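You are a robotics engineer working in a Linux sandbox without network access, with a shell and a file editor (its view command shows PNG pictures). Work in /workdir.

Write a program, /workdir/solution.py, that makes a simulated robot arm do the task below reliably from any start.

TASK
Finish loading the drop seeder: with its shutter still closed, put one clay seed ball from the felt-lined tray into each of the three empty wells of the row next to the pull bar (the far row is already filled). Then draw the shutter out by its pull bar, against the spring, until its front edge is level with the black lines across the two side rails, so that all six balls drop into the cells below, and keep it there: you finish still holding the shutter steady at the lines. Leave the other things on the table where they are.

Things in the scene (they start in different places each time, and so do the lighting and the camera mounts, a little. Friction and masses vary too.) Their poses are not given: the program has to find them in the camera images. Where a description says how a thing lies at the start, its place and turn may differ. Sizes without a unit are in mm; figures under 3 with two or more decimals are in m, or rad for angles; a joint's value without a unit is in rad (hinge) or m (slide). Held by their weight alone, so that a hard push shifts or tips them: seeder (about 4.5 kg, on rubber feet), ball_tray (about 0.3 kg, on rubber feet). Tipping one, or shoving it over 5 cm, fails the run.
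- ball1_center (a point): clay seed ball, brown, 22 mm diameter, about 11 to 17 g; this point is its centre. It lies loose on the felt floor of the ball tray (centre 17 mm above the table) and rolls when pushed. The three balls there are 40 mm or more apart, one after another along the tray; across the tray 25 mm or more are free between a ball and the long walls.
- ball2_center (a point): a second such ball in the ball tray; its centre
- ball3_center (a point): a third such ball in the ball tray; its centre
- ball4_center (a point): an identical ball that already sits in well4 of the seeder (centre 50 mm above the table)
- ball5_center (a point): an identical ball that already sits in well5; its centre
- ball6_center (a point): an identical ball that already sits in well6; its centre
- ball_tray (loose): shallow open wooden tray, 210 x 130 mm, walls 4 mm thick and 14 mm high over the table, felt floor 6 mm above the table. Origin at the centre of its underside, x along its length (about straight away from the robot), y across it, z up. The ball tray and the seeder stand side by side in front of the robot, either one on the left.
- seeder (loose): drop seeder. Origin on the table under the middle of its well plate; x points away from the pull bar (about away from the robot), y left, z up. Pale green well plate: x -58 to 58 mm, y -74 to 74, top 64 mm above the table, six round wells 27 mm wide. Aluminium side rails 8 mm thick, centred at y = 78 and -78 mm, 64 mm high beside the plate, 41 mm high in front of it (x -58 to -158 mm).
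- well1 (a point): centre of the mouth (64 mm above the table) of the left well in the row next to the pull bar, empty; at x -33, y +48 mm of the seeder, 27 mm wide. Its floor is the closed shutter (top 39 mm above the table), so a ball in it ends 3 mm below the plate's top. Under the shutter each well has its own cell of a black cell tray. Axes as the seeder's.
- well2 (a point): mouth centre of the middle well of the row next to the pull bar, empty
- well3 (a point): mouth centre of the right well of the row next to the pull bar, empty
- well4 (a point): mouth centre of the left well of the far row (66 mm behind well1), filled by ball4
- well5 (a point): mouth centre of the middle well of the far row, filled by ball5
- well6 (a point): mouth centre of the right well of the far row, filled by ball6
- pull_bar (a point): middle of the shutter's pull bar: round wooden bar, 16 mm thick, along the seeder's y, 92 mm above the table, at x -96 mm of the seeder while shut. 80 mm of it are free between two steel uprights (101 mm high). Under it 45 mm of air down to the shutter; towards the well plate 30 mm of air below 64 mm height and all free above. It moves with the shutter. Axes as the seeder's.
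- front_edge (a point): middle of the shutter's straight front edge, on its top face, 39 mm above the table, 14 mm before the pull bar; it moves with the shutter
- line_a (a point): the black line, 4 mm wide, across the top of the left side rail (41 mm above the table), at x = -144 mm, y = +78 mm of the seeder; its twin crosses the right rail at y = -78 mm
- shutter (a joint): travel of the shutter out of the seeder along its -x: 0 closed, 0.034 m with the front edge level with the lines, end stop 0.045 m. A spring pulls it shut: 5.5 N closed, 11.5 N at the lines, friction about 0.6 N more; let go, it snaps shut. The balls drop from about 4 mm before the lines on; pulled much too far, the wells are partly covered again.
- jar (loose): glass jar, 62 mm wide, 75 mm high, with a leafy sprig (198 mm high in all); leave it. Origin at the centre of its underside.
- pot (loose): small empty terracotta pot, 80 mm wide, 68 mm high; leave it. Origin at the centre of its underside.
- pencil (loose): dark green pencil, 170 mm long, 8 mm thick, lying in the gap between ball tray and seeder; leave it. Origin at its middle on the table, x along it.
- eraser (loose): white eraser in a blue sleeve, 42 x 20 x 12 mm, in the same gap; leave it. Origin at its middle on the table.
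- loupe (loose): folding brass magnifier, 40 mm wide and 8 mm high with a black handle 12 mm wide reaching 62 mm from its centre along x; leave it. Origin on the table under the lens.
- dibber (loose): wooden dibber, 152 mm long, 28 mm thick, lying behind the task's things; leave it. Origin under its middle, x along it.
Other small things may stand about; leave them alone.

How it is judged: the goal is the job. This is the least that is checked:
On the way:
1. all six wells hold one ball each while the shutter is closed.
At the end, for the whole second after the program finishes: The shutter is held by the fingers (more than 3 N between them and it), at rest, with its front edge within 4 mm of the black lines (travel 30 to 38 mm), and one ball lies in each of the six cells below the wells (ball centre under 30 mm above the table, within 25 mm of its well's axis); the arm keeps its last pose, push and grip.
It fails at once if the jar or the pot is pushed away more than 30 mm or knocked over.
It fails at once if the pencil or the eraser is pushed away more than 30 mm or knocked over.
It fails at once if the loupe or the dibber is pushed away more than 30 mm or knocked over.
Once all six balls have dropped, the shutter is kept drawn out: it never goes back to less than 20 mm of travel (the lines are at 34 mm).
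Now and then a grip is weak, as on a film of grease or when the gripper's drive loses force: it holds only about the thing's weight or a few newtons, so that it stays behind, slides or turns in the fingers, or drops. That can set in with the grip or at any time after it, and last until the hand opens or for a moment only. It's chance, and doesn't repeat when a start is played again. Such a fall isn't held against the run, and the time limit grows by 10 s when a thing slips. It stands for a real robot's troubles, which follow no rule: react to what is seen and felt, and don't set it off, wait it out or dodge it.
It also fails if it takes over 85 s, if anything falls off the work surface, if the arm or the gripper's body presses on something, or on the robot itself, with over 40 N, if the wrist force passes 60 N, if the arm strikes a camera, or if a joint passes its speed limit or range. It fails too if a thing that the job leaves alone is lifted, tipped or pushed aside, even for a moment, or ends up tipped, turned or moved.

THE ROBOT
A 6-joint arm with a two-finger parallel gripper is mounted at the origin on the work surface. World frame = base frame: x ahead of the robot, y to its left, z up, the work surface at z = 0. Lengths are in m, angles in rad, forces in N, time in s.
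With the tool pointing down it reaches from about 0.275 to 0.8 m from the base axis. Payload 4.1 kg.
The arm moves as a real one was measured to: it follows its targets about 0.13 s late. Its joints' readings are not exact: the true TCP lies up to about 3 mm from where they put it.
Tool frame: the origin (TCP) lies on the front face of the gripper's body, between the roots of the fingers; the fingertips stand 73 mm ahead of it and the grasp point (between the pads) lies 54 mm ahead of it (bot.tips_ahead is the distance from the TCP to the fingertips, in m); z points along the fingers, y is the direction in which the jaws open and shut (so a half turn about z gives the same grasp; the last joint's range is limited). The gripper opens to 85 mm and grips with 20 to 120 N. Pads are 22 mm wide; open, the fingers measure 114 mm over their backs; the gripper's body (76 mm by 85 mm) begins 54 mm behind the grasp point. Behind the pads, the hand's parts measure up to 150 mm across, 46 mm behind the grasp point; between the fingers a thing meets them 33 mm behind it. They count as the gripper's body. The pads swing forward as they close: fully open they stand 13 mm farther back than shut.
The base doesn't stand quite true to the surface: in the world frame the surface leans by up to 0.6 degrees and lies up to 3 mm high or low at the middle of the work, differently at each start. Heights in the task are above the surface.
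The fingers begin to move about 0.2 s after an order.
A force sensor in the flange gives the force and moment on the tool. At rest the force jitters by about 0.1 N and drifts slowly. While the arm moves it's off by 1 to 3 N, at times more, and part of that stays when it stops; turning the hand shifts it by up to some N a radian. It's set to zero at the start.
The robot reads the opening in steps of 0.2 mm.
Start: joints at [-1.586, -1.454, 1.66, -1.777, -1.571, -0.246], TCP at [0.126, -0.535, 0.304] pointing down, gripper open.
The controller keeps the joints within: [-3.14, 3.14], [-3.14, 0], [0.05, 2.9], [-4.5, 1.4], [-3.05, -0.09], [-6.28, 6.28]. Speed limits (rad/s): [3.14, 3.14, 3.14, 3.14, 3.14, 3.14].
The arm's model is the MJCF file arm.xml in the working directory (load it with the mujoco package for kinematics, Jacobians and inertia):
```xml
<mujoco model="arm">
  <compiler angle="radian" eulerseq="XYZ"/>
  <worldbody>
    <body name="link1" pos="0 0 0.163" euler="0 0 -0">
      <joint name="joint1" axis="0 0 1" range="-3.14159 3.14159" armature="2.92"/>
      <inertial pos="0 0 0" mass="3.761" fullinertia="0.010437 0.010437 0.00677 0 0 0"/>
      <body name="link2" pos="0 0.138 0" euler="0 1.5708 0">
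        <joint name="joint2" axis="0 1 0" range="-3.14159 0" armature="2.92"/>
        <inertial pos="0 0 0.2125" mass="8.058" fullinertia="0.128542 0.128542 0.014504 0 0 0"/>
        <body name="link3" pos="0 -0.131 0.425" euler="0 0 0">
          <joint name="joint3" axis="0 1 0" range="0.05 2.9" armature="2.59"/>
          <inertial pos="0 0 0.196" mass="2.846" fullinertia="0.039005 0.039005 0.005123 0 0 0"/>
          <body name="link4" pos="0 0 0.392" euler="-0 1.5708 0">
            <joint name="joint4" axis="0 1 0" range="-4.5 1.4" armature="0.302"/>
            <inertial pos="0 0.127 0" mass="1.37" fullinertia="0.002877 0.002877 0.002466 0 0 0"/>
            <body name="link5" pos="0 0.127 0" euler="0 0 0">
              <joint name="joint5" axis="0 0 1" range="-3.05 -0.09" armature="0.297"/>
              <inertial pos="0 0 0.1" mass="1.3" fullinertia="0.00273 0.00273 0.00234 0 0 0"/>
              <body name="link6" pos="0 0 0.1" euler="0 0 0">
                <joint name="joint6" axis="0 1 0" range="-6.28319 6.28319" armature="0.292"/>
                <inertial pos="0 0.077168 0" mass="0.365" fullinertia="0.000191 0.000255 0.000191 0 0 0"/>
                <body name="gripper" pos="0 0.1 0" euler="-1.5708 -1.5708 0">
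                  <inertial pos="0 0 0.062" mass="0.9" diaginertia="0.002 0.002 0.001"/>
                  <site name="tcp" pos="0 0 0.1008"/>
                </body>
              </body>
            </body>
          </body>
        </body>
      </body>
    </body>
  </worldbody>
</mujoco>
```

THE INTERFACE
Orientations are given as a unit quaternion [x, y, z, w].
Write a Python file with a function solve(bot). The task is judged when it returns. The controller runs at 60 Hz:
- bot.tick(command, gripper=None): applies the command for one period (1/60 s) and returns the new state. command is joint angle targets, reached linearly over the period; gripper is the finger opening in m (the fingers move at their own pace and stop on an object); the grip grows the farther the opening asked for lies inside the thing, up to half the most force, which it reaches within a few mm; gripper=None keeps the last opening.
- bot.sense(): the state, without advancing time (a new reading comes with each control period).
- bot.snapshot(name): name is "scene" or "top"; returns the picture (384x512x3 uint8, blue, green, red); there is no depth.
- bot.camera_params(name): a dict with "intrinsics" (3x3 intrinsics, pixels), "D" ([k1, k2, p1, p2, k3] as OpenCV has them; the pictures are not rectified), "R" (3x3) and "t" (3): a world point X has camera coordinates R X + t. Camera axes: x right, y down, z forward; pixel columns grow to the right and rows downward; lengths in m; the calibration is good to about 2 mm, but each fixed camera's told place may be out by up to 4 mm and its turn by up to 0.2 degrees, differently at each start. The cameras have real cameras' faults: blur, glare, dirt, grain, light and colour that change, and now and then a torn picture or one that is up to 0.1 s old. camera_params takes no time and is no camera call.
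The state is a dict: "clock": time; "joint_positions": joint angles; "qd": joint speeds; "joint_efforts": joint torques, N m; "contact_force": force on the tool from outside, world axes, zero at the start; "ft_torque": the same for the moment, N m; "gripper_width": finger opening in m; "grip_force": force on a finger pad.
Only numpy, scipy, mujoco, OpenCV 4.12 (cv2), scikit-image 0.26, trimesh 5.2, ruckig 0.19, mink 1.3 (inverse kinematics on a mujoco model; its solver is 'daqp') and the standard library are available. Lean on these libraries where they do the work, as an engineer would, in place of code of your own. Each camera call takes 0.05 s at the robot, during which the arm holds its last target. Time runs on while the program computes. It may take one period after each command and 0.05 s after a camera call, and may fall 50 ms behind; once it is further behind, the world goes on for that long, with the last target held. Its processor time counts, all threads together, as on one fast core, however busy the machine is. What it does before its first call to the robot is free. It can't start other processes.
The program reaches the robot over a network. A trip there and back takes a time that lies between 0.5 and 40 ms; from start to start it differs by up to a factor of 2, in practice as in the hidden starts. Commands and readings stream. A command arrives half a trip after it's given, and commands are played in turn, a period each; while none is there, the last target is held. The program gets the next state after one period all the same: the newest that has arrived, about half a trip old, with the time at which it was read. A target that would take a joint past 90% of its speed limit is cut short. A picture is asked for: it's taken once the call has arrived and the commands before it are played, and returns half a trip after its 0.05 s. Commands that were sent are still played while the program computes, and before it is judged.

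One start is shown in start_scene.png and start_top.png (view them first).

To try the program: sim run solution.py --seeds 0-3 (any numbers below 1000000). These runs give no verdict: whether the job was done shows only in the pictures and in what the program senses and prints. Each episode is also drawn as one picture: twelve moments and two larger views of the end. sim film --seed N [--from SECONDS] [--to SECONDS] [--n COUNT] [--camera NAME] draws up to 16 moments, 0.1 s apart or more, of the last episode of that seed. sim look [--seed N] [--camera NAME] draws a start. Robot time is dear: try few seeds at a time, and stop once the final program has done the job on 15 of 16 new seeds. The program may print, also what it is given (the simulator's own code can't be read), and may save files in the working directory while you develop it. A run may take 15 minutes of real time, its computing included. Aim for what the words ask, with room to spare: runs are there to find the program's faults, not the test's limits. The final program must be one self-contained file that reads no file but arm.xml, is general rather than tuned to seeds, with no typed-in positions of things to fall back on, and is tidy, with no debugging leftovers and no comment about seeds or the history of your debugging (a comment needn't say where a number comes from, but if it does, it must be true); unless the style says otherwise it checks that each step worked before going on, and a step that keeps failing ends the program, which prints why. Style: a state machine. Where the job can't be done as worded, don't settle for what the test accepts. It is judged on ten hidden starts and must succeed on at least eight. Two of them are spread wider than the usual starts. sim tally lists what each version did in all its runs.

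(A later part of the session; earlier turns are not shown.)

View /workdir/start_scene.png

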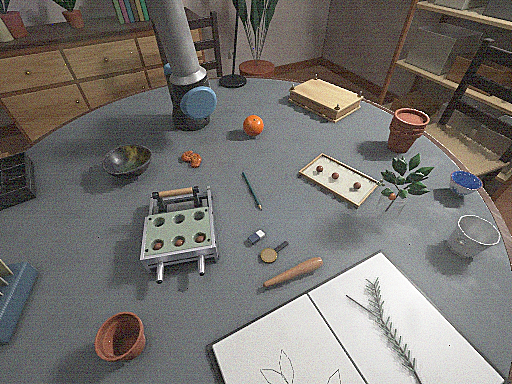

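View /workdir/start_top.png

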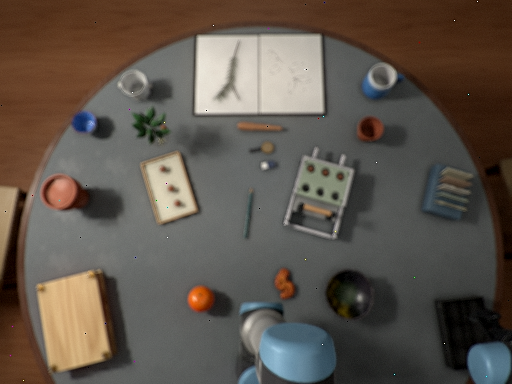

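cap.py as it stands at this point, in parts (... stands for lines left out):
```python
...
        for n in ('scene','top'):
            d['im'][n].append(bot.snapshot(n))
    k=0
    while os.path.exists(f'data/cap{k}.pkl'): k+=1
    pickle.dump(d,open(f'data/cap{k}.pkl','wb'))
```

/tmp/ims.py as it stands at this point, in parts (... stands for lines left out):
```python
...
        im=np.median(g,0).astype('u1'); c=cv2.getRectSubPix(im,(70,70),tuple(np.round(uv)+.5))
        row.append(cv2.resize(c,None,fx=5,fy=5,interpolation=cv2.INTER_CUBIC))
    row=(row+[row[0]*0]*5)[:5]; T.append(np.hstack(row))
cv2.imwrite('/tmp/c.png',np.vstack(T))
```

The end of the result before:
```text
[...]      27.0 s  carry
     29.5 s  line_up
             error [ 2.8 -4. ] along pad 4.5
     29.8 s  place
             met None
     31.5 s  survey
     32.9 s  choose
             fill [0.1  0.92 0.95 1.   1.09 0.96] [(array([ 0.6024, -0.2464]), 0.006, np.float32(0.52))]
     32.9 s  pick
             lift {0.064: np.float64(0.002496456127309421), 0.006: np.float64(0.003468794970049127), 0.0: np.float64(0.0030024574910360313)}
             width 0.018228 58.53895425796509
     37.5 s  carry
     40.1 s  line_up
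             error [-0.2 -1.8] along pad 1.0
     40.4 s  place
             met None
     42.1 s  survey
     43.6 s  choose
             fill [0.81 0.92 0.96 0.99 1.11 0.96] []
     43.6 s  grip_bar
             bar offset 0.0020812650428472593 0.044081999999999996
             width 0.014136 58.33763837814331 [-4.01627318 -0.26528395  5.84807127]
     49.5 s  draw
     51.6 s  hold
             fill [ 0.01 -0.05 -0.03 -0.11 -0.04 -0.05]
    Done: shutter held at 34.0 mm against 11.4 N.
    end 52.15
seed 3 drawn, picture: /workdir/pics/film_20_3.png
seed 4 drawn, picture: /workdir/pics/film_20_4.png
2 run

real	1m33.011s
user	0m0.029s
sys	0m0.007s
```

```bash
cd /workdir; sim film --seed 4 --from 11.3 --to 17.5 --n 12 --camera scene; python /tmp/an.py 306324 10 22 /tmp/a.png
```

View /workdir/pics/film_20_4.png

View /tmp/a.png

```text
picture: /workdir/pics/part_0_4.png
```

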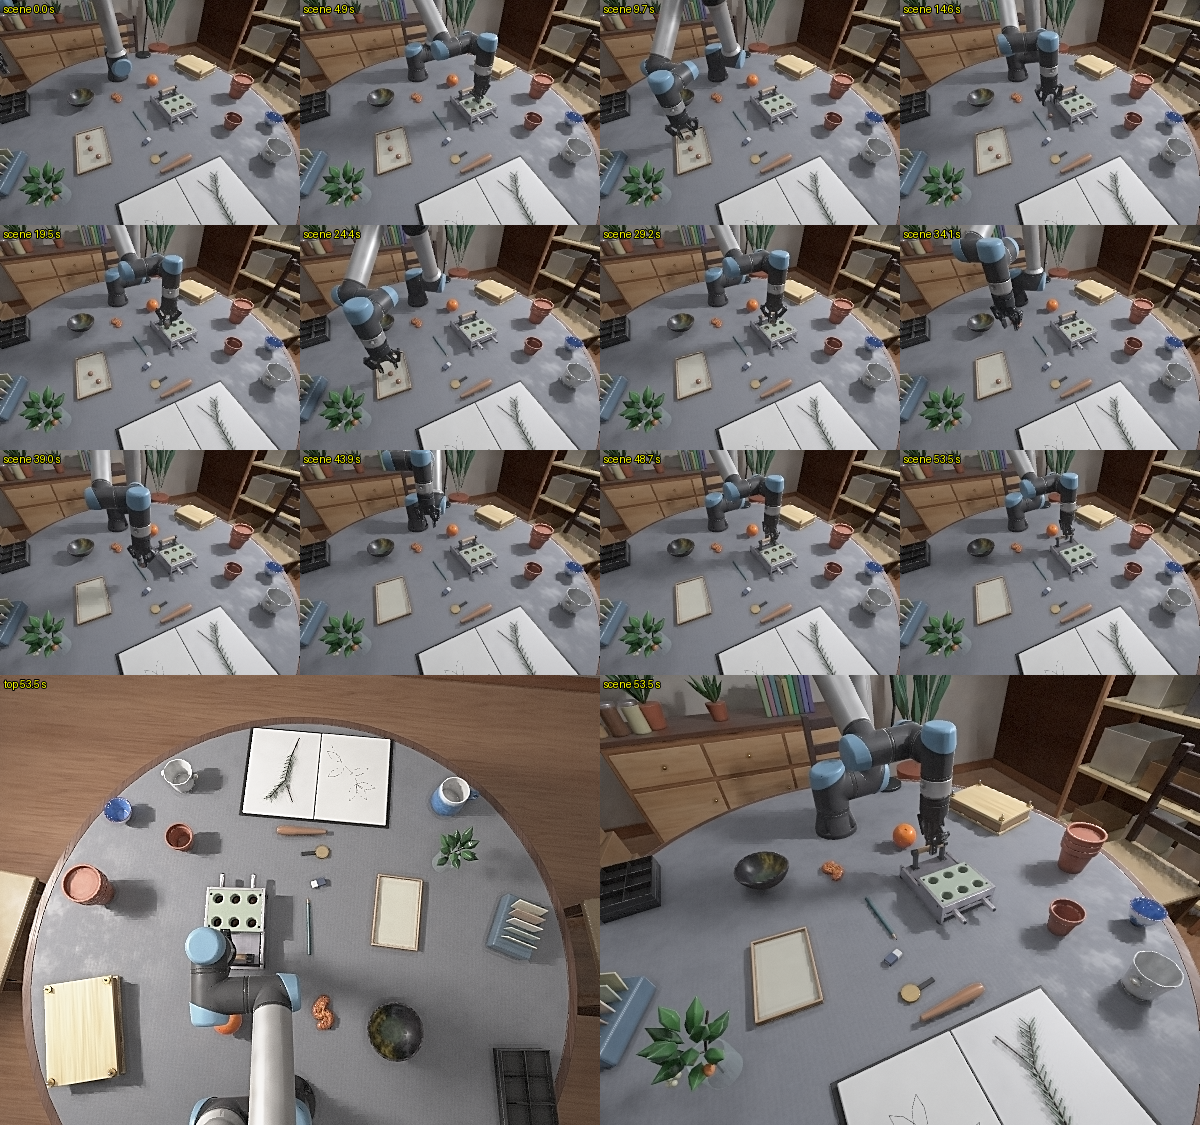

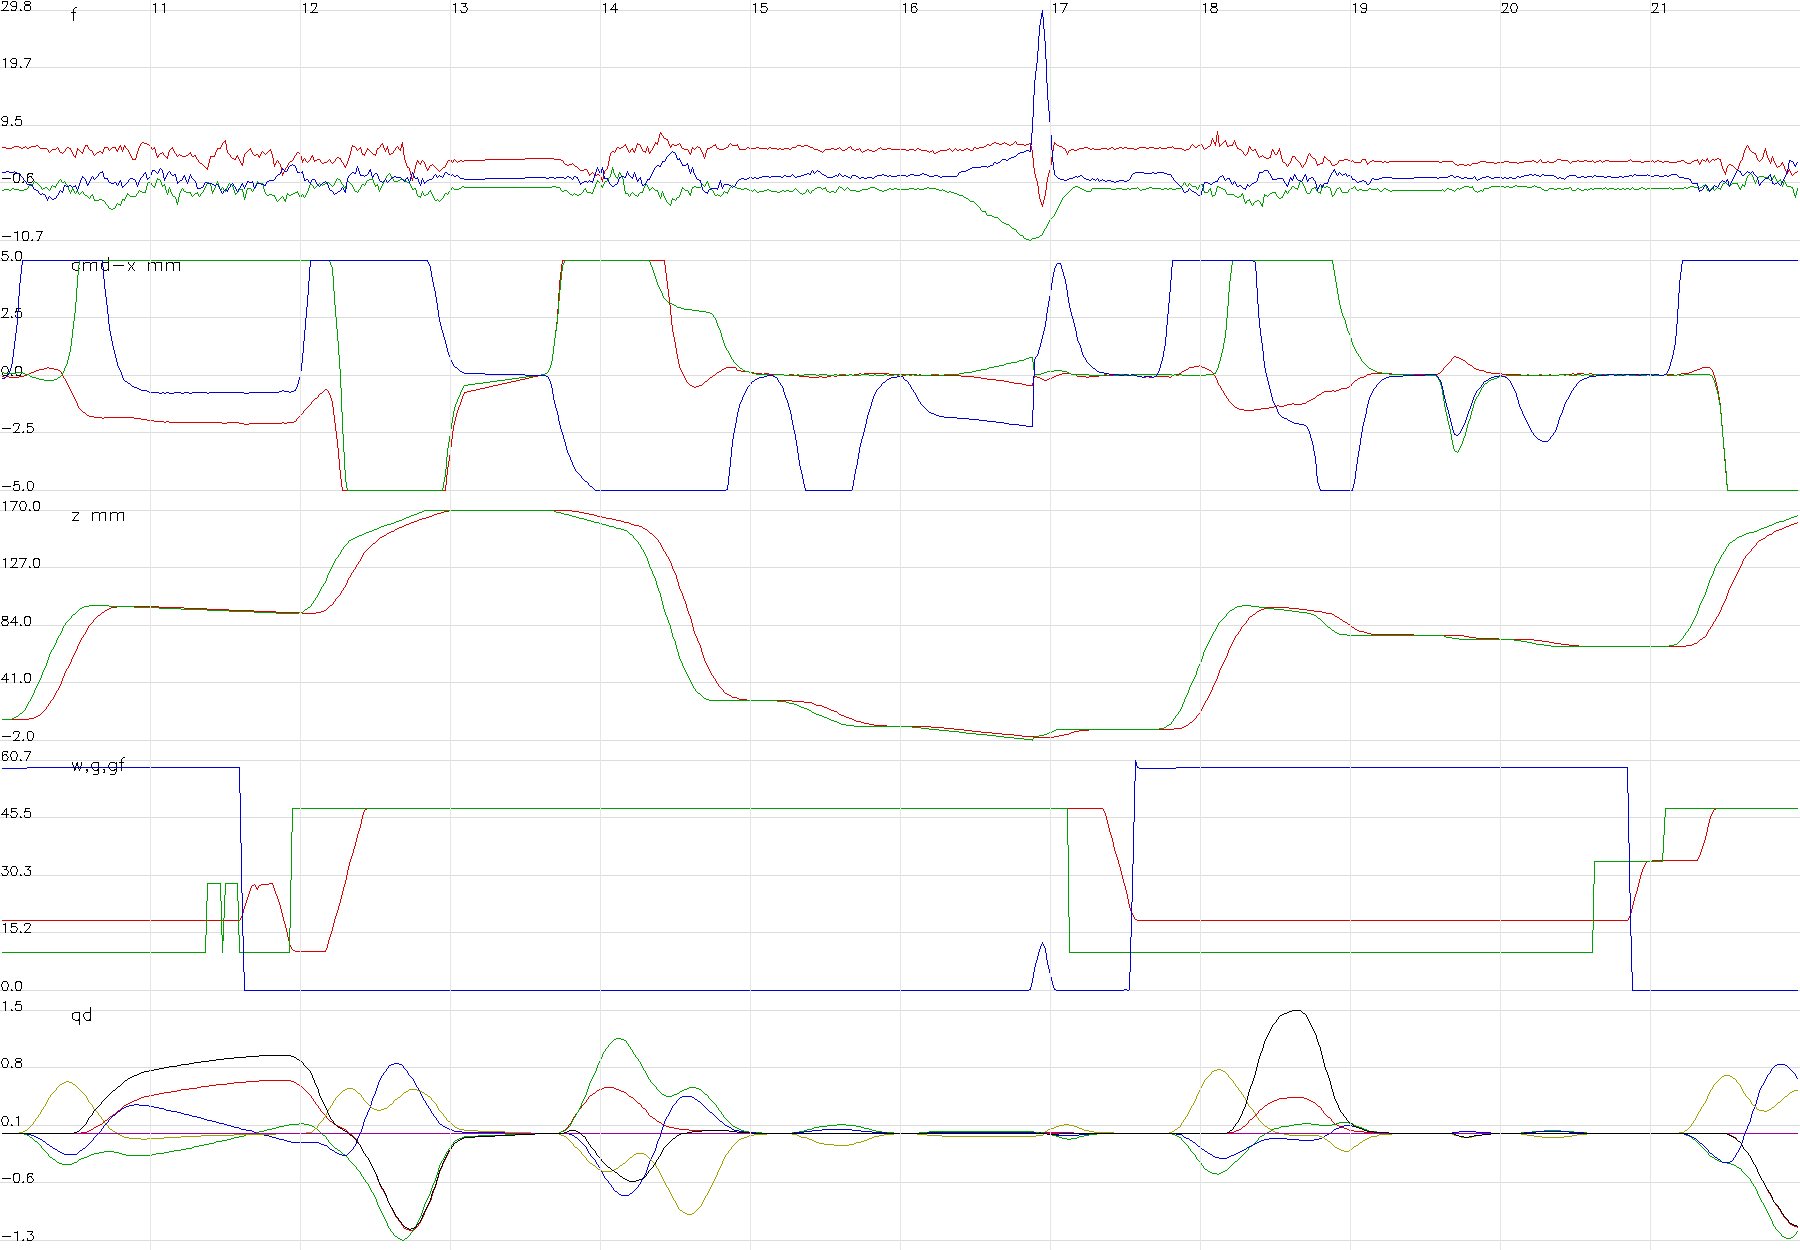

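```bash
cd /workdir; cat > /tmp/ed2.py <<'E'
s=open('/workdir/solution.py').read()
def rep(a,b):
    global s
    assert s.count(a)==1,(s.count(a),a); s=s.replace(a,b)
def between(a,b,new):
    global s
    i=s.index(a); j=s.index(b,i); s=s[:i]+new+s[j:]
rep("from scipy.ndimage import map_coordinates, maximum_filter","from scipy.ndimage import binary_opening, distance_transform_edt, map_coordinates, maximum_filter")
rep("TRAVEL = 0.034\n",'''SHUTTER_Z = 0.039
TRAVEL = 0.034
# The seeder as blocks: centre, half size, height.
SEEDER_BLOCKS = [
    ((0.004, 0.0), (0.062, 0.082), PLATE_Z),    # well plate with its frame
    ((0.088, 0.0), (0.024, 0.056), 0.050),      # spring tubes
    ((-0.108, 0.078), (0.050, 0.004), 0.041),   # rails
    ((-0.108, -0.078), (0.050, 0.004), 0.041),
    ((-0.162, 0.0), (0.006, 0.082), 0.041),     # cross piece
    ((-0.084, 0.0), (0.026, 0.074), SHUTTER_Z),
    ((BAR_X, 0.0), (0.009, 0.054), 0.101),      # pull bar with its uprights
]
''')
rep("TOUCH_SPEED = 0.012\n",'''TOUCH_SPEED = 0.012
TIP_CLEARANCE = 0.003               # between the fingertips and the floor while gripping a ball
# Outline of the hand opened for a ball: reach along the jaws (from, to), half width, height over the tips.
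HAND_OUTLINE = [
    (0.012, 0.033, 0.011, 0.0), (0.024, 0.040, 0.014, 0.020), (0.0, 0.056, 0.020, 0.038),
    (0.0, 0.070, 0.020, 0.050), (0.0, 0.043, 0.038, 0.070),
]
''')
rep('''    strength: float

''','''    strength: float


@dataclass
class Grasp:
    xy: np.ndarray    # of the fingertips
    jaw: float
    lean: np.ndarray  # towards where the hand leans from upright, and by what angle
    tight: bool       # little room around the hand

''')
rep("        self.full_well =",'''        self.ball_strength = {name: np.median([b.strength for b in self.sightings(name, views[name])
                                               if b.floor == FELT_Z] or [0.25]) for name in views}
        self.full_well =''')
between("    def floor_at","    def sightings",'''    def floor_at(self, xy):
        """Height of what a ball at xy would lie on."""
        local = self.seeder.local(xy)
        for centre, half, height in SEEDER_BLOCKS:
            if height in (PLATE_Z, SHUTTER_Z) and box_distance(local - centre, half) < 0:
                return height
        return FELT_Z if box_distance(self.tray.local(xy), TRAY_HALF) < 0 else 0.0

''')
rep("for floor in (PLATE_Z, FELT_Z, 0.0):","for floor in (PLATE_Z, SHUTTER_Z, FELT_Z, 0.0):")
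rep("if 0.28 < np.linalg.norm(xy) < 0.8 and xy[0] > 0.1:","if 0.28 < np.linalg.norm(xy) < 0.8 and xy[0] > 0.26:")
between("    def loose_balls","\n\n# ---------------------------------------------------------------- the arm",'''    def loose_balls(self, views):
        """The balls outside the wells: first those that both cameras show, and the higher ones first."""
        seen = {name: [b for b in self.sightings(name, view) if b.strength > 0.35 * self.ball_strength[name]]
                for name, view in views.items()}
        sure = []
        for a in list(seen["top"]):
            b = min(seen["scene"], key=lambda b: np.linalg.norm(a.xy - b.xy), default=None)
            if b and np.linalg.norm(a.xy - b.xy) < 0.012:
                seen["top"].remove(a)
                seen["scene"].remove(b)
                sure.append(Ball((a.xy + b.xy) / 2, a.floor, a.strength + b.strength))
        single = [b for name in seen for b in seen[name] if b.strength > 0.7 * self.ball_strength[name]]
        return sorted(sure, key=lambda b: -b.floor) + sorted(single, key=lambda b: (b.floor != FELT_Z, -b.strength))

    def clutter_near(self, xy):
        """Two functions that give the distance to other things on the table: to any, and to bulky ones."""
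        view, step, reach = self.first["top"], 0.002, 0.13
        span = np.arange(-reach, reach, step)
        points = xy + grid(span, span)
        bare = box_distance(self.tray.local(points), TRAY_HALF) > 0.012
        for centre, half, _ in SEEDER_BLOCKS:
            bare &= box_distance(self.seeder.local(points) - centre, half) > 0.02
        smooth = blur(cv2.medianBlur(view.image, 3), 0.8) + 15
        seen_at = points + self.bias("top", xy)
        colour = np.log([view.sample(smooth[..., c], seen_at, 0.005) for c in range(3)])
        blue, green, red = colour - np.median(colour[:, bare], axis=1)[:, None, None]
        odd = bare & ((np.abs(red - green) > 0.08) | (np.abs(blue - green) > 0.14) | (green > 0.3) | (green < -0.6))

        def distance_to(mask):
            field = step * (distance_transform_edt(~mask) - distance_transform_edt(mask)) if mask.any() else None
            return lambda p: reach if field is None else pixel_values(field, (p - xy + reach)[..., ::-1] / step).min()
        return distance_to(binary_opening(odd)), distance_to(binary_opening(odd, iterations=10))

    def plan_grasp(self, ball, others, failed_jaws):
        """The turn, lean and sideways shift that leave the open hand the most room at a ball."""
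        hand = np.array([(side * along, across, height) for start, end, half, height in HAND_OUTLINE for side in (-1, 1)
                         for along in np.linspace(start, end, 5) for across in (-half, 0, half)])
        to_any, to_bulky = self.clutter_near(ball.xy)

        def crowding(points):
            xy, z = points[:, :2], points[:, 2]
            low, local = xy[z < ball.floor + 0.018], self.seeder.local(xy)
            rooms = [np.linalg.norm(low - b.xy, axis=1).min() - BALL_R for b in others if b.floor >= ball.floor]
            rooms += [box_distance(local[z < height + 0.002] - centre, half).min(initial=1.0)
                      for centre, half, height in SEEDER_BLOCKS if height > ball.floor]
            rooms.append(to_bulky(xy) - 0.012)
            if ball.floor <= FELT_Z:
                rooms.append(np.abs(box_distance(self.tray.local(low), TRAY_HALF - TRAY_WALL / 2)).min() + 0.001)
            if ball.floor == 0:
                rooms.append(to_any(low))
            return np.sum(np.clip(1 - np.array(rooms) / 0.012, 0, 2.5) ** 2)

        best = (np.inf, None)
        for turn in np.radians(np.arange(-90, 90, 10)):
            jaw = self.tray.yaw + np.pi / 2 + turn
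            side = heading(jaw + np.pi / 2)
            habit = 0.01 * abs(turn) + 0.3 * sum(np.cos(jaw - failed) ** 2 for failed in failed_jaws)
            for lean, shift in product((0.0, -0.35, 0.35), (0.0, -0.004, 0.004)):
                cost = habit + 0.8 * abs(lean) + 60 * abs(shift)
                if cost >= best[0]:
                    continue
                tips = ball.xy + side * (shift - (BALL_R - TIP_CLEARANCE) * np.tan(lean))
                across = hand[:, 1] * np.cos(lean) + hand[:, 2] * np.sin(lean)
                z = ball.floor + hand[:, 2] * np.cos(lean) - hand[:, 1] * np.sin(lean) + PAD_HALF * abs(np.sin(lean))
                crowd = crowding(np.column_stack([tips + np.outer(hand[:, 0], heading(jaw)) + np.outer(across, side), z]))
                if cost + crowd < best[0]:
                    best = (cost + crowd, Grasp(tips, jaw, lean * side, crowd > 0.2 or lean != 0))
        return best[1]
''')
rep("from dataclasses import dataclass\n","from dataclasses import dataclass\nfrom itertools import product\n")
rep("@dataclass\nclass Ball:","@dataclass(eq=False)\nclass Ball:")
rep("TIP_CLEARANCE = 0.003 ","PAD_HALF = 0.011\nTIP_CLEARANCE = 0.003 ")
rep("(0.012, 0.033, 0.011, 0.0)","(0.012, 0.033, PAD_HALF, 0.0)")
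between("class Arm:","    def set_fingers",'''class Arm:
    """Moves the hand. Its target is: x, y, z of the shut fingertips, jaw direction, lean towards x and y."""

    def __init__(self, bot):
        self.bot = bot
        model = mujoco.MjModel.from_xml_path("arm.xml")
        self.wanted, self.actual = mink.Configuration(model), mink.Configuration(model)
        self.task = mink.FrameTask("tcp", "site", position_cost=1.0, orientation_cost=0.5)
        self.planner = ruckig.Ruckig(6, DT)
        self.plan, self.output = ruckig.InputParameter(6), ruckig.OutputParameter(6)
        self.plan.synchronization = ruckig.Synchronization.Phase
        self.state = bot.sense()
        self.opening = self.width
        self.wanted.update(np.array(self.state["joint_positions"]))
        axes = self.wanted.get_transform_frame_to_world("tcp", "site").rotation().as_matrix()
        self.home, self.home_jaw = self.tips(), np.arctan2(axes[1, 1], axes[0, 1])
        self.target = np.array([*self.home, self.home_jaw, 0, 0])
        self.halt(self.home)

    @property
    def width(self):
        return self.state["gripper_width"]

    @property
    def force(self):
        return np.array(self.state["contact_force"])

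    @property
    def still(self):
        return np.abs(self.state["qd"]).max() < 0.006 and np.abs(self.plan.current_velocity).max() < 0.004

    def tips(self):
        """Where the joint readings put the shut fingertips."""
        self.actual.update(np.array(self.state["joint_positions"]))
        return self.actual.get_transform_frame_to_world("tcp", "site").apply(self.bot.tips_ahead * UP)

    def tick(self):
        """Send the present target for one period."""
        jaw = np.append(heading(self.target[3]), 0)
        upright = mink.SO3.from_matrix(np.column_stack([np.cross(jaw, -UP), jaw, -UP]))
        turn = mink.SO3.exp(np.array([-self.target[5], self.target[4], 0])) @ upright
        tcp = self.target[:3] - turn.apply(self.bot.tips_ahead * UP)
        self.task.set_target(mink.SE3.from_rotation_and_translation(turn, tcp))
        for _ in range(2):
            self.wanted.integrate_inplace(mink.solve_ik(self.wanted, [self.task], DT, "daqp", damping=1e-6), DT)
        self.state = self.bot.tick(self.wanted.q, self.opening)

    def wait(self, seconds):
        for _ in range(round(seconds / DT)):
            self.tick()

    def halt(self, point):
        """Drop the motion under way and stay at a point."""
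        self.target[:3] = point
        self.plan.current_position = self.plan.target_position = list(self.target)
        self.plan.current_velocity = self.plan.current_acceleration = [0.0] * 6

    def aim(self, point, jaw=None, lean=None, speed=0.45, accel=1.5):
        """Set the goal that advance() heads for. Of two equal jaw directions the nearer is taken."""
        goal = np.array([*point, *self.plan.target_position[3:]])
        if jaw is not None:
            goal[3] = jaw + np.pi * round((self.target[3] - jaw) / np.pi)
            if abs(goal[3] - self.home_jaw) > 1.3 * np.pi:
                goal[3] -= np.pi * np.sign(goal[3] - self.home_jaw)
        if lean is not None:
            goal[4:] = lean
        self.plan.target_position = list(goal)
        self.plan.max_velocity = [speed] * 3 + [1.1, 0.7, 0.7]
        self.plan.max_acceleration = [accel] * 3 + [5.0, 3.0, 3.0]
        self.plan.max_jerk = [10 * accel] * 3 + [50.0, 30.0, 30.0]

    def advance(self):
        """One period towards the goal; False once it is reached."""
        result = self.planner.update(self.plan, self.output)
        self.output.pass_to_input(self.plan)
        self.target = np.array(self.output.new_position)
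        self.tick()
        return result == ruckig.Result.Working

    def move(self, point, jaw=None, lean=None, blend=0.0, unless=lambda: False, **pace):
        """Go to a point, or to within `blend` of it without stopping; False if `unless` cut it short."""
        self.aim(point, jaw, lean, **pace)
        while self.advance():
            if unless():
                return False
            if np.linalg.norm(self.target[:3] - point) < blend and abs(self.target[3] - self.plan.target_position[3]) < 0.3:
                break
        return True

    def rise(self, z, **options):
        return self.move(at_height(self.target[:2], z), **options)

    def settle(self):
        """Wait for the arm to catch up with its target."""
        for _ in range(30):
            self.tick()
            if self.still and np.linalg.norm(self.tips() - self.target[:3]) < 0.001:
                break

    def feel(self, goal, speed=TOUCH_SPEED, force=TOUCH_FORCE):
        """Creep towards a goal. Returns the point where something was met, or None."""
        self.settle()
        way = (goal - self.target[:3]) / (np.linalg.norm(goal - self.target[:3]) + 1e-9)
        # The sensor drifts in motion, so a touch is a change from the readings just before.
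        before = deque([self.force] * 30, maxlen=30)
        self.aim(goal, speed=speed, accel=0.3)
        lag = 12
        while lag:
            lag -= not self.advance()
            change = self.force - np.median(before, axis=0)
            if -change @ way > force or np.linalg.norm(change) > 1.5 * force:
                met = self.tips()
                self.halt(met - 0.1 * speed * way)
                return met
            before.append(self.force)
        return None

''')
between("class Job:","    def grip_bar",'''class Job:
    """The state machine: each state is a method that returns the next one, or None at the end."""

    def __init__(self, bot):
        self.bot = bot
        self.arm = Arm(bot)
        self.failures = Counter()
        self.table = self.views = None
        self.plate_z = None         # height of the well plate as the arm felt it
        self.touches = []           # (xy, how much higher than told the arm felt a surface there)
        self.seen_before = []       # the loose balls of the look before
        self.failed_jaws = []       # jaw directions that have just failed to get a ball
        self.ball = self.grasp = self.well = self.placed = None
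        self.ball_over_tips = None
        self.drop_xy = None
        self.inward = None          # the way the shutter shuts
        self.bar_shut = self.bar_width = self.rest_force = None
        self.sag = self.farthest = 0.0

    def run(self):
        state = self.find_things
        while state:
            print(f"{self.arm.state['clock']:5.1f} s  {state.__name__}")
            state = state()

    def failed(self, why, retries=3):
        print(f"         {why}")
        self.failures[why] += 1
        if self.failures[why] > retries:
            raise GiveUp(f"{why} ({retries + 1} times)")

    def look(self, names=("scene", "top"), frames=3):
        self.views = {name: View(self.bot, name, frames) for name in names}
        return self.views

    def ball_lost(self):
        return self.arm.width < BALL_GRIP + 0.004

    def find_things(self):
        """Find the seeder and the tray while the arm is out of the way."""
        try:
            self.table = Table(self.look(frames=5))
        except GiveUp as problem:
            self.failed(str(problem))
            self.arm.wait(0.5)
            return self.find_things
        self.seen_before = self.table.loose_balls(self.views)
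        return self.touch_plate

    def touch_plate(self):
        """Measure the height of the well plate, between its two rows."""
        arm, centre = self.arm, self.table.seeder.xy
        arm.opening = 0.0
        # The hand swings round with the base, which spares the last joint.
        arm.move(at_height(centre, HIGH_Z), arm.home_jaw + 1.4, speed=0.55, blend=0.06)
        arm.move(at_height(centre, PLATE_Z + HEIGHT_DOUBT))
        met = arm.feel(at_height(centre, PLATE_Z - HEIGHT_DOUBT))
        arm.opening = BALL_OPEN
        arm.rise(CRUISE_Z, blend=0.03)
        if met is None or met[2] > PLATE_Z + HEIGHT_DOUBT - 0.001:
            self.failed("the well plate is not where it was seen", 1)
            arm.rise(HIGH_Z)
            arm.move(arm.home, arm.home_jaw)
            arm.settle()
            return self.find_things
        self.plate_z = met[2]
        self.touches.append((centre, met[2] - PLATE_Z))
        return self.choose

    def survey(self):
        """Take the arm out of the cameras' way and look again."""
        arm = self.arm
        arm.rise(max(CRUISE_Z, arm.target[2]), blend=0.03)
        arm.opening = BALL_OPEN
        arm.move(PARK, lean=(0, 0))
        arm.wait(0.2)
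        self.look()
        return self.choose

    def choose(self):
        """Choose the next ball and well, or go on to the shutter once all wells are full."""
        table = self.table
        fill = table.well_fill(self.views)
        empty = [i for i in range(len(WELLS)) if fill[i] < 0.5]
        if self.placed in empty:
            self.failed("the ball did not go into its well")
        self.placed = None
        balls, before = table.loose_balls(self.views), self.seen_before
        print("         fill", fill.round(2), [(b.xy.round(4), b.floor, round(float(b.strength), 2)) for b in balls])
        if not empty:
            return self.grip_bar
        self.seen_before = balls
        if not balls:
            self.failed("a well is empty but no loose ball is in sight")
            return self.survey
        self.ball = balls[0]
        if not any(np.linalg.norm(self.ball.xy - b.xy) < 0.003 for b in before):
            self.failed("the ball has moved since the last look", 15)
            return self.survey
        # Wells nearest the scene camera go first, so that no ball lies behind the one being lined up.
        eye = self.views["scene"].eye[:2]
        self.well = min(empty, key=lambda i: np.linalg.norm(table.seeder.world(WELLS[i]) - eye))
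        self.grasp = table.plan_grasp(self.ball, balls[1:], self.failed_jaws)
        print("         grasp", self.grasp, round(np.degrees(self.grasp.jaw - table.tray.yaw)))
        return self.pick

    def pick(self):
        """Straddle the ball, feel for its floor, and grip it just above that."""
        arm, grasp, floor = self.arm, self.grasp, self.ball.floor
        touched, lift = min(self.touches, key=lambda touch: np.linalg.norm(touch[0] - grasp.xy))
        doubt = 0.003 + 0.012 * np.linalg.norm(touched - grasp.xy)  # the table may slope
        corner = PAD_HALF * np.sin(np.linalg.norm(grasp.lean))      # a leaning pad meets the floor early
        level = floor + lift + corner - tip_setback(BALL_OPEN)
        near_seeder = floor != FELT_Z and np.linalg.norm(grasp.xy - self.table.seeder.xy) < 0.22
        arm.move(at_height(grasp.xy, CRUISE_Z), grasp.jaw, grasp.lean, blend=0.0 if grasp.tight or near_seeder else 0.03)
        arm.move(at_height(grasp.xy, max(level + 0.03, self.plate_z + 0.008 if grasp.tight and near_seeder else 0)))
        met = arm.feel(at_height(grasp.xy, level + doubt), speed=0.02 if grasp.tight else 0.04, force=4.0)
        if met is None:
            met = arm.feel(at_height(grasp.xy, level - doubt))
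        print("         met", None if met is None else round(met[2] - level, 4))
        if met is None and floor != PLATE_Z or met is not None and met[2] + corner > level + BALL_R - 0.001:
            return self.missed("the fingers did not get down beside the ball")
        if met is not None and met[2] < level + doubt:
            self.touches.append((grasp.xy, lift + met[2] - level))
            level = met[2]
        floor_z = level - corner + tip_setback(BALL_OPEN)
        # Fingers that stand on the tray's wall, or lean, grip the ball higher up.
        z = max(floor_z + TIP_CLEARANCE, (level if met is None else met[2]) + tip_setback(BALL_OPEN) + 0.0005)
        self.ball_over_tips = floor_z + BALL_R - z
        arm.rise(z, speed=0.05)
        arm.set_fingers(BALL_GRIP)
        print("         width", arm.width, arm.state["grip_force"])
        if self.ball_lost() or arm.width > 2 * BALL_R + 0.003:
            arm.set_fingers(BALL_RELEASE)
            return self.missed("the fingers shut without the ball")
        self.failed_jaws = []
        return self.carry

    def missed(self, why):
        self.failed(why)
        self.failed_jaws.append(self.grasp.jaw)
        return self.survey

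    def carry(self):
        """Take the ball low over the table to just above its well."""
        arm, seeder = self.arm, self.table.seeder
        self.drop_xy = seeder.world(WELLS[self.well])
        sight = self.drop_xy - self.views["scene"].eye[:2]
        jaw = np.arctan2(sight[1], sight[0]) + np.pi / 2  # the ball shows between the fingers
        route = seeder.local(np.linspace(self.grasp.xy, self.drop_xy, 50))
        over_bar = box_distance(route - (BAR_X, 0), (BAR_R, 0.054)).min() < 0.042
        z = self.plate_z + (0.058 if over_bar else 0.028)
        if (arm.rise(z, blend=0.012, unless=self.ball_lost)
                and arm.move(at_height(self.drop_xy, z), jaw, (0, 0), 0.01, self.ball_lost, speed=0.3, accel=1.0)
                and arm.move(at_height(self.drop_xy, self.plate_z + 0.012), unless=self.ball_lost)):
            return self.line_up
        return self.slipped()

    def slipped(self):
        self.failed("the ball slipped out of the fingers", 5)
        return self.survey

    def line_up(self):
        """Measure from the held ball to its well in one camera, whose errors then cancel."""
        arm, table = self.arm, self.table
        arm.settle()
        view = View(self.bot, "scene")
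        arm.tick()
        if self.ball_lost():
            return self.slipped()
        well = table.seeder_in.get("scene", table.seeder).world(WELLS[self.well])
        z = PLATE_Z + arm.tips()[2] + self.ball_over_tips - self.plate_z
        errors = [well - view.on_plane(uv, z) for uv, _ in red_spots(view.red)]
        error = min(errors, key=np.linalg.norm, default=None)
        print("         error", (error*1e3).round(1), "along pad", (error @ heading(arm.target[3]+np.pi/2)*1e3).round(1))
        if error is not None and np.linalg.norm(error) < 0.018:
            self.drop_xy = self.drop_xy + error
        else:
            print("         the held ball does not show; going by the first look")
        return self.place

    def place(self):
        """Lower the ball into the mouth of the well and let it go."""
        arm = self.arm
        arm.move(at_height(self.drop_xy, self.plate_z + 0.009))
        met = arm.feel(at_height(self.drop_xy, self.plate_z + 0.0015), speed=0.016)
        print("         met", met)
        arm.set_fingers(BALL_RELEASE)
        self.placed = self.well
        return self.survey

''')
rep("BAR_Z + self.lift[PLATE_Z] - 0.018)","self.plate_z + BAR_Z - PLATE_Z - 0.018)")
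rep("arm.move(bar + 0.03 * UP, seeder.yaw)","arm.move(bar + 0.032 * UP)")
rep("arm.feel(bar, speed=0.05, force=5.0)","arm.feel(bar, speed=0.04, force=4.0)")
rep("self.arm.measured()[:3]","self.arm.tips()")
rep('''            still = np.abs(arm.state["qd"]).max() < 0.006 and not np.any(np.abs(arm.plan.current_velocity) > 0.004)
            if still and''','''            if arm.still and''')
rep("steady + 1 if still and","steady + 1 if arm.still and")
open('/workdir/solution.py','w').write(s)
E
python /tmp/ed2.py
cat > /tmp/off2.py <<'E'
from off import *
import cv2
T_=[]
for k in range(16):
    b=B(pickle.load(open(f'data/cap{k}.pkl','rb')))
    v={n:S.View(b,n,5) for n in('scene','top')}; T=S.Table(v)
    v={n:S.View(b,n,3) for n in('scene','top')}
    bs=T.loose_balls(v); t=time.process_time()
    G=[T.plan_grasp(x,[o for o in bs if o is not x],[]) for x in bs]
    print(k,'%.2f'%((time.process_time()-t)/3),{n:round(float(x),2) for n,x in T.ball_strength.items()},[(round(float(np.degrees(g.jaw-T.tray.yaw))),round(float(np.linalg.norm(g.xy-x.xy))*1e3),round(float(np.linalg.norm(g.lean)),2),bool(g.tight)) for g,x in zip(G,bs)])
    # imaginary dropped balls
    P=S.grid(np.arange(.8,.35,-.001),np.arange(.3,-.3,-.001)); im=np.stack([v['top'].sample(v['top'].image[...,c],P,.005) for c in range(3)],-1).astype('u1').copy()
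    px=lambda p:(int((.3-p[1])*1e3),int((.8-p[0])*1e3))
    rng=np.random.default_rng(k); done=[]
    for i in range(300):
        xy=np.array([rng.uniform(.42,.72),rng.uniform(-.25,.25)])
        if any(np.linalg.norm(xy-d)<.09 for d in done): continue
        fl=T.floor_at(xy)
        if fl==0 and (min(S.box_distance(T.seeder.local(xy)-c,h) for c,h,_ in S.SEEDER_BLOCKS)<.011 or not .008<T.clutter_near(xy)[0](xy[None])<.02 and min(S.box_distance(T.seeder.local(xy)-c,h) for c,h,_ in S.SEEDER_BLOCKS)>.03): continue
        if fl==S.FELT_Z: continue
        done.append(xy); g=T.plan_grasp(S.Ball(xy,fl,1),[],[]); f=S.Frame(g.xy,g.jaw)
        cv2.circle(im,px(xy),11,(0,0,255),1)
        for sd in(-1,1): cv2.polylines(im,[np.array([px(f.world((sd*a,c))) for a,c in((.024,.011),(.033,.011),(.033,-.011),(.024,-.011))])],True,(0,255,255) if g.tight else (0,255,0))
        cv2.line(im,px(g.xy),px(g.xy+g.lean*.08),(255,0,255),2)
    T_.append(im)
    if k==8: cv2.imwrite('/tmp/c.png',np.vstack([np.hstack(T_[i:i+3]) for i in(0,3,6)]))
E
python /tmp/off2.py
```

View /tmp/c.png

```text
0 0.02 {'scene': 0.32, 'top': 0.15} [(90, 0, 0.0, False), (90, 0, 0.0, False), (20, 0, 0.0, False)]
1 0.02 {'scene': 0.3, 'top': 0.22} [(90, 0, 0.0, False), (90, 0, 0.0, False), (90, 0, 0.0, False)]
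2 0.02 {'scene': 0.34, 'top': 0.21} [(90, 0, 0.0, False), (90, 0, 0.0, False), (90, 0, 0.0, False)]
3 0.02 {'scene': 0.31, 'top': 0.15} [(90, 0, 0.0, False), (90, 0, 0.0, False), (90, 0, 0.0, False)]
4 0.02 {'scene': 0.34, 'top': 0.21} [(90, 0, 0.0, False), (140, 0, 0.0, False), (130, 0, 0.0, False)]
5 0.02 {'scene': 0.32, 'top': 0.24} [(140, 0, 0.0, False), (90, 0, 0.0, False), (90, 0, 0.0, False)]
6 0.02 {'scene': 0.29, 'top': 0.23} [(50, 0, 0.0, False), (90, 0, 0.0, False), (90, 0, 0.0, False)]
7 0.02 {'scene': 0.3, 'top': 0.21} [(130, 0, 0.0, False), (90, 0, 0.0, False), (90, 0, 0.0, False)]
8 0.02 {'scene': 0.35, 'top': 0.19} [(90, 0, 0.0, False), (90, 0, 0.0, False), (90, 0, 0.0, False)]
9 0.02 {'scene': 0.35, 'top': 0.23} [(90, 0, 0.0, False), (90, 0, 0.0, False), (40, 0, 0.0, False)]
10 0.02 {'scene': 0.33, 'top': 0.23} [(150, 0, 0.0, False), (90, 0, 0.0, False), (90, 0, 0.0, False)]
11 0.02 {'scene': 0.33, 'top': 0.17} [(90, 0, 0.0, False), (40, 0, 0.0, False), (90, 0, 0.0, False)]
12 0.02 {'scene': 0.28, 'top': 0.18} [(90, 0, 0.0, False), (90, 0, 0.0, False), (90, 0, 0.0, False)]
13 0.02 {'scene': 0.33, 'top': 0.18} [(90, 0, 0.0, False), (90, 0, 0.0, False), (90, 0, 0.0, False)]
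14 0.02 {'scene': 0.35, 'top': 0.19} [(90, 0, 0.0, False), (140, 0, 0.0, False), (90, 0, 0.0, False)]
15 0.02 {'scene': 0.32, 'top': 0.22} [(90, 0, 0.0, False), (90, 0, 0.0, False), (90, 0, 0.0, False)]
```

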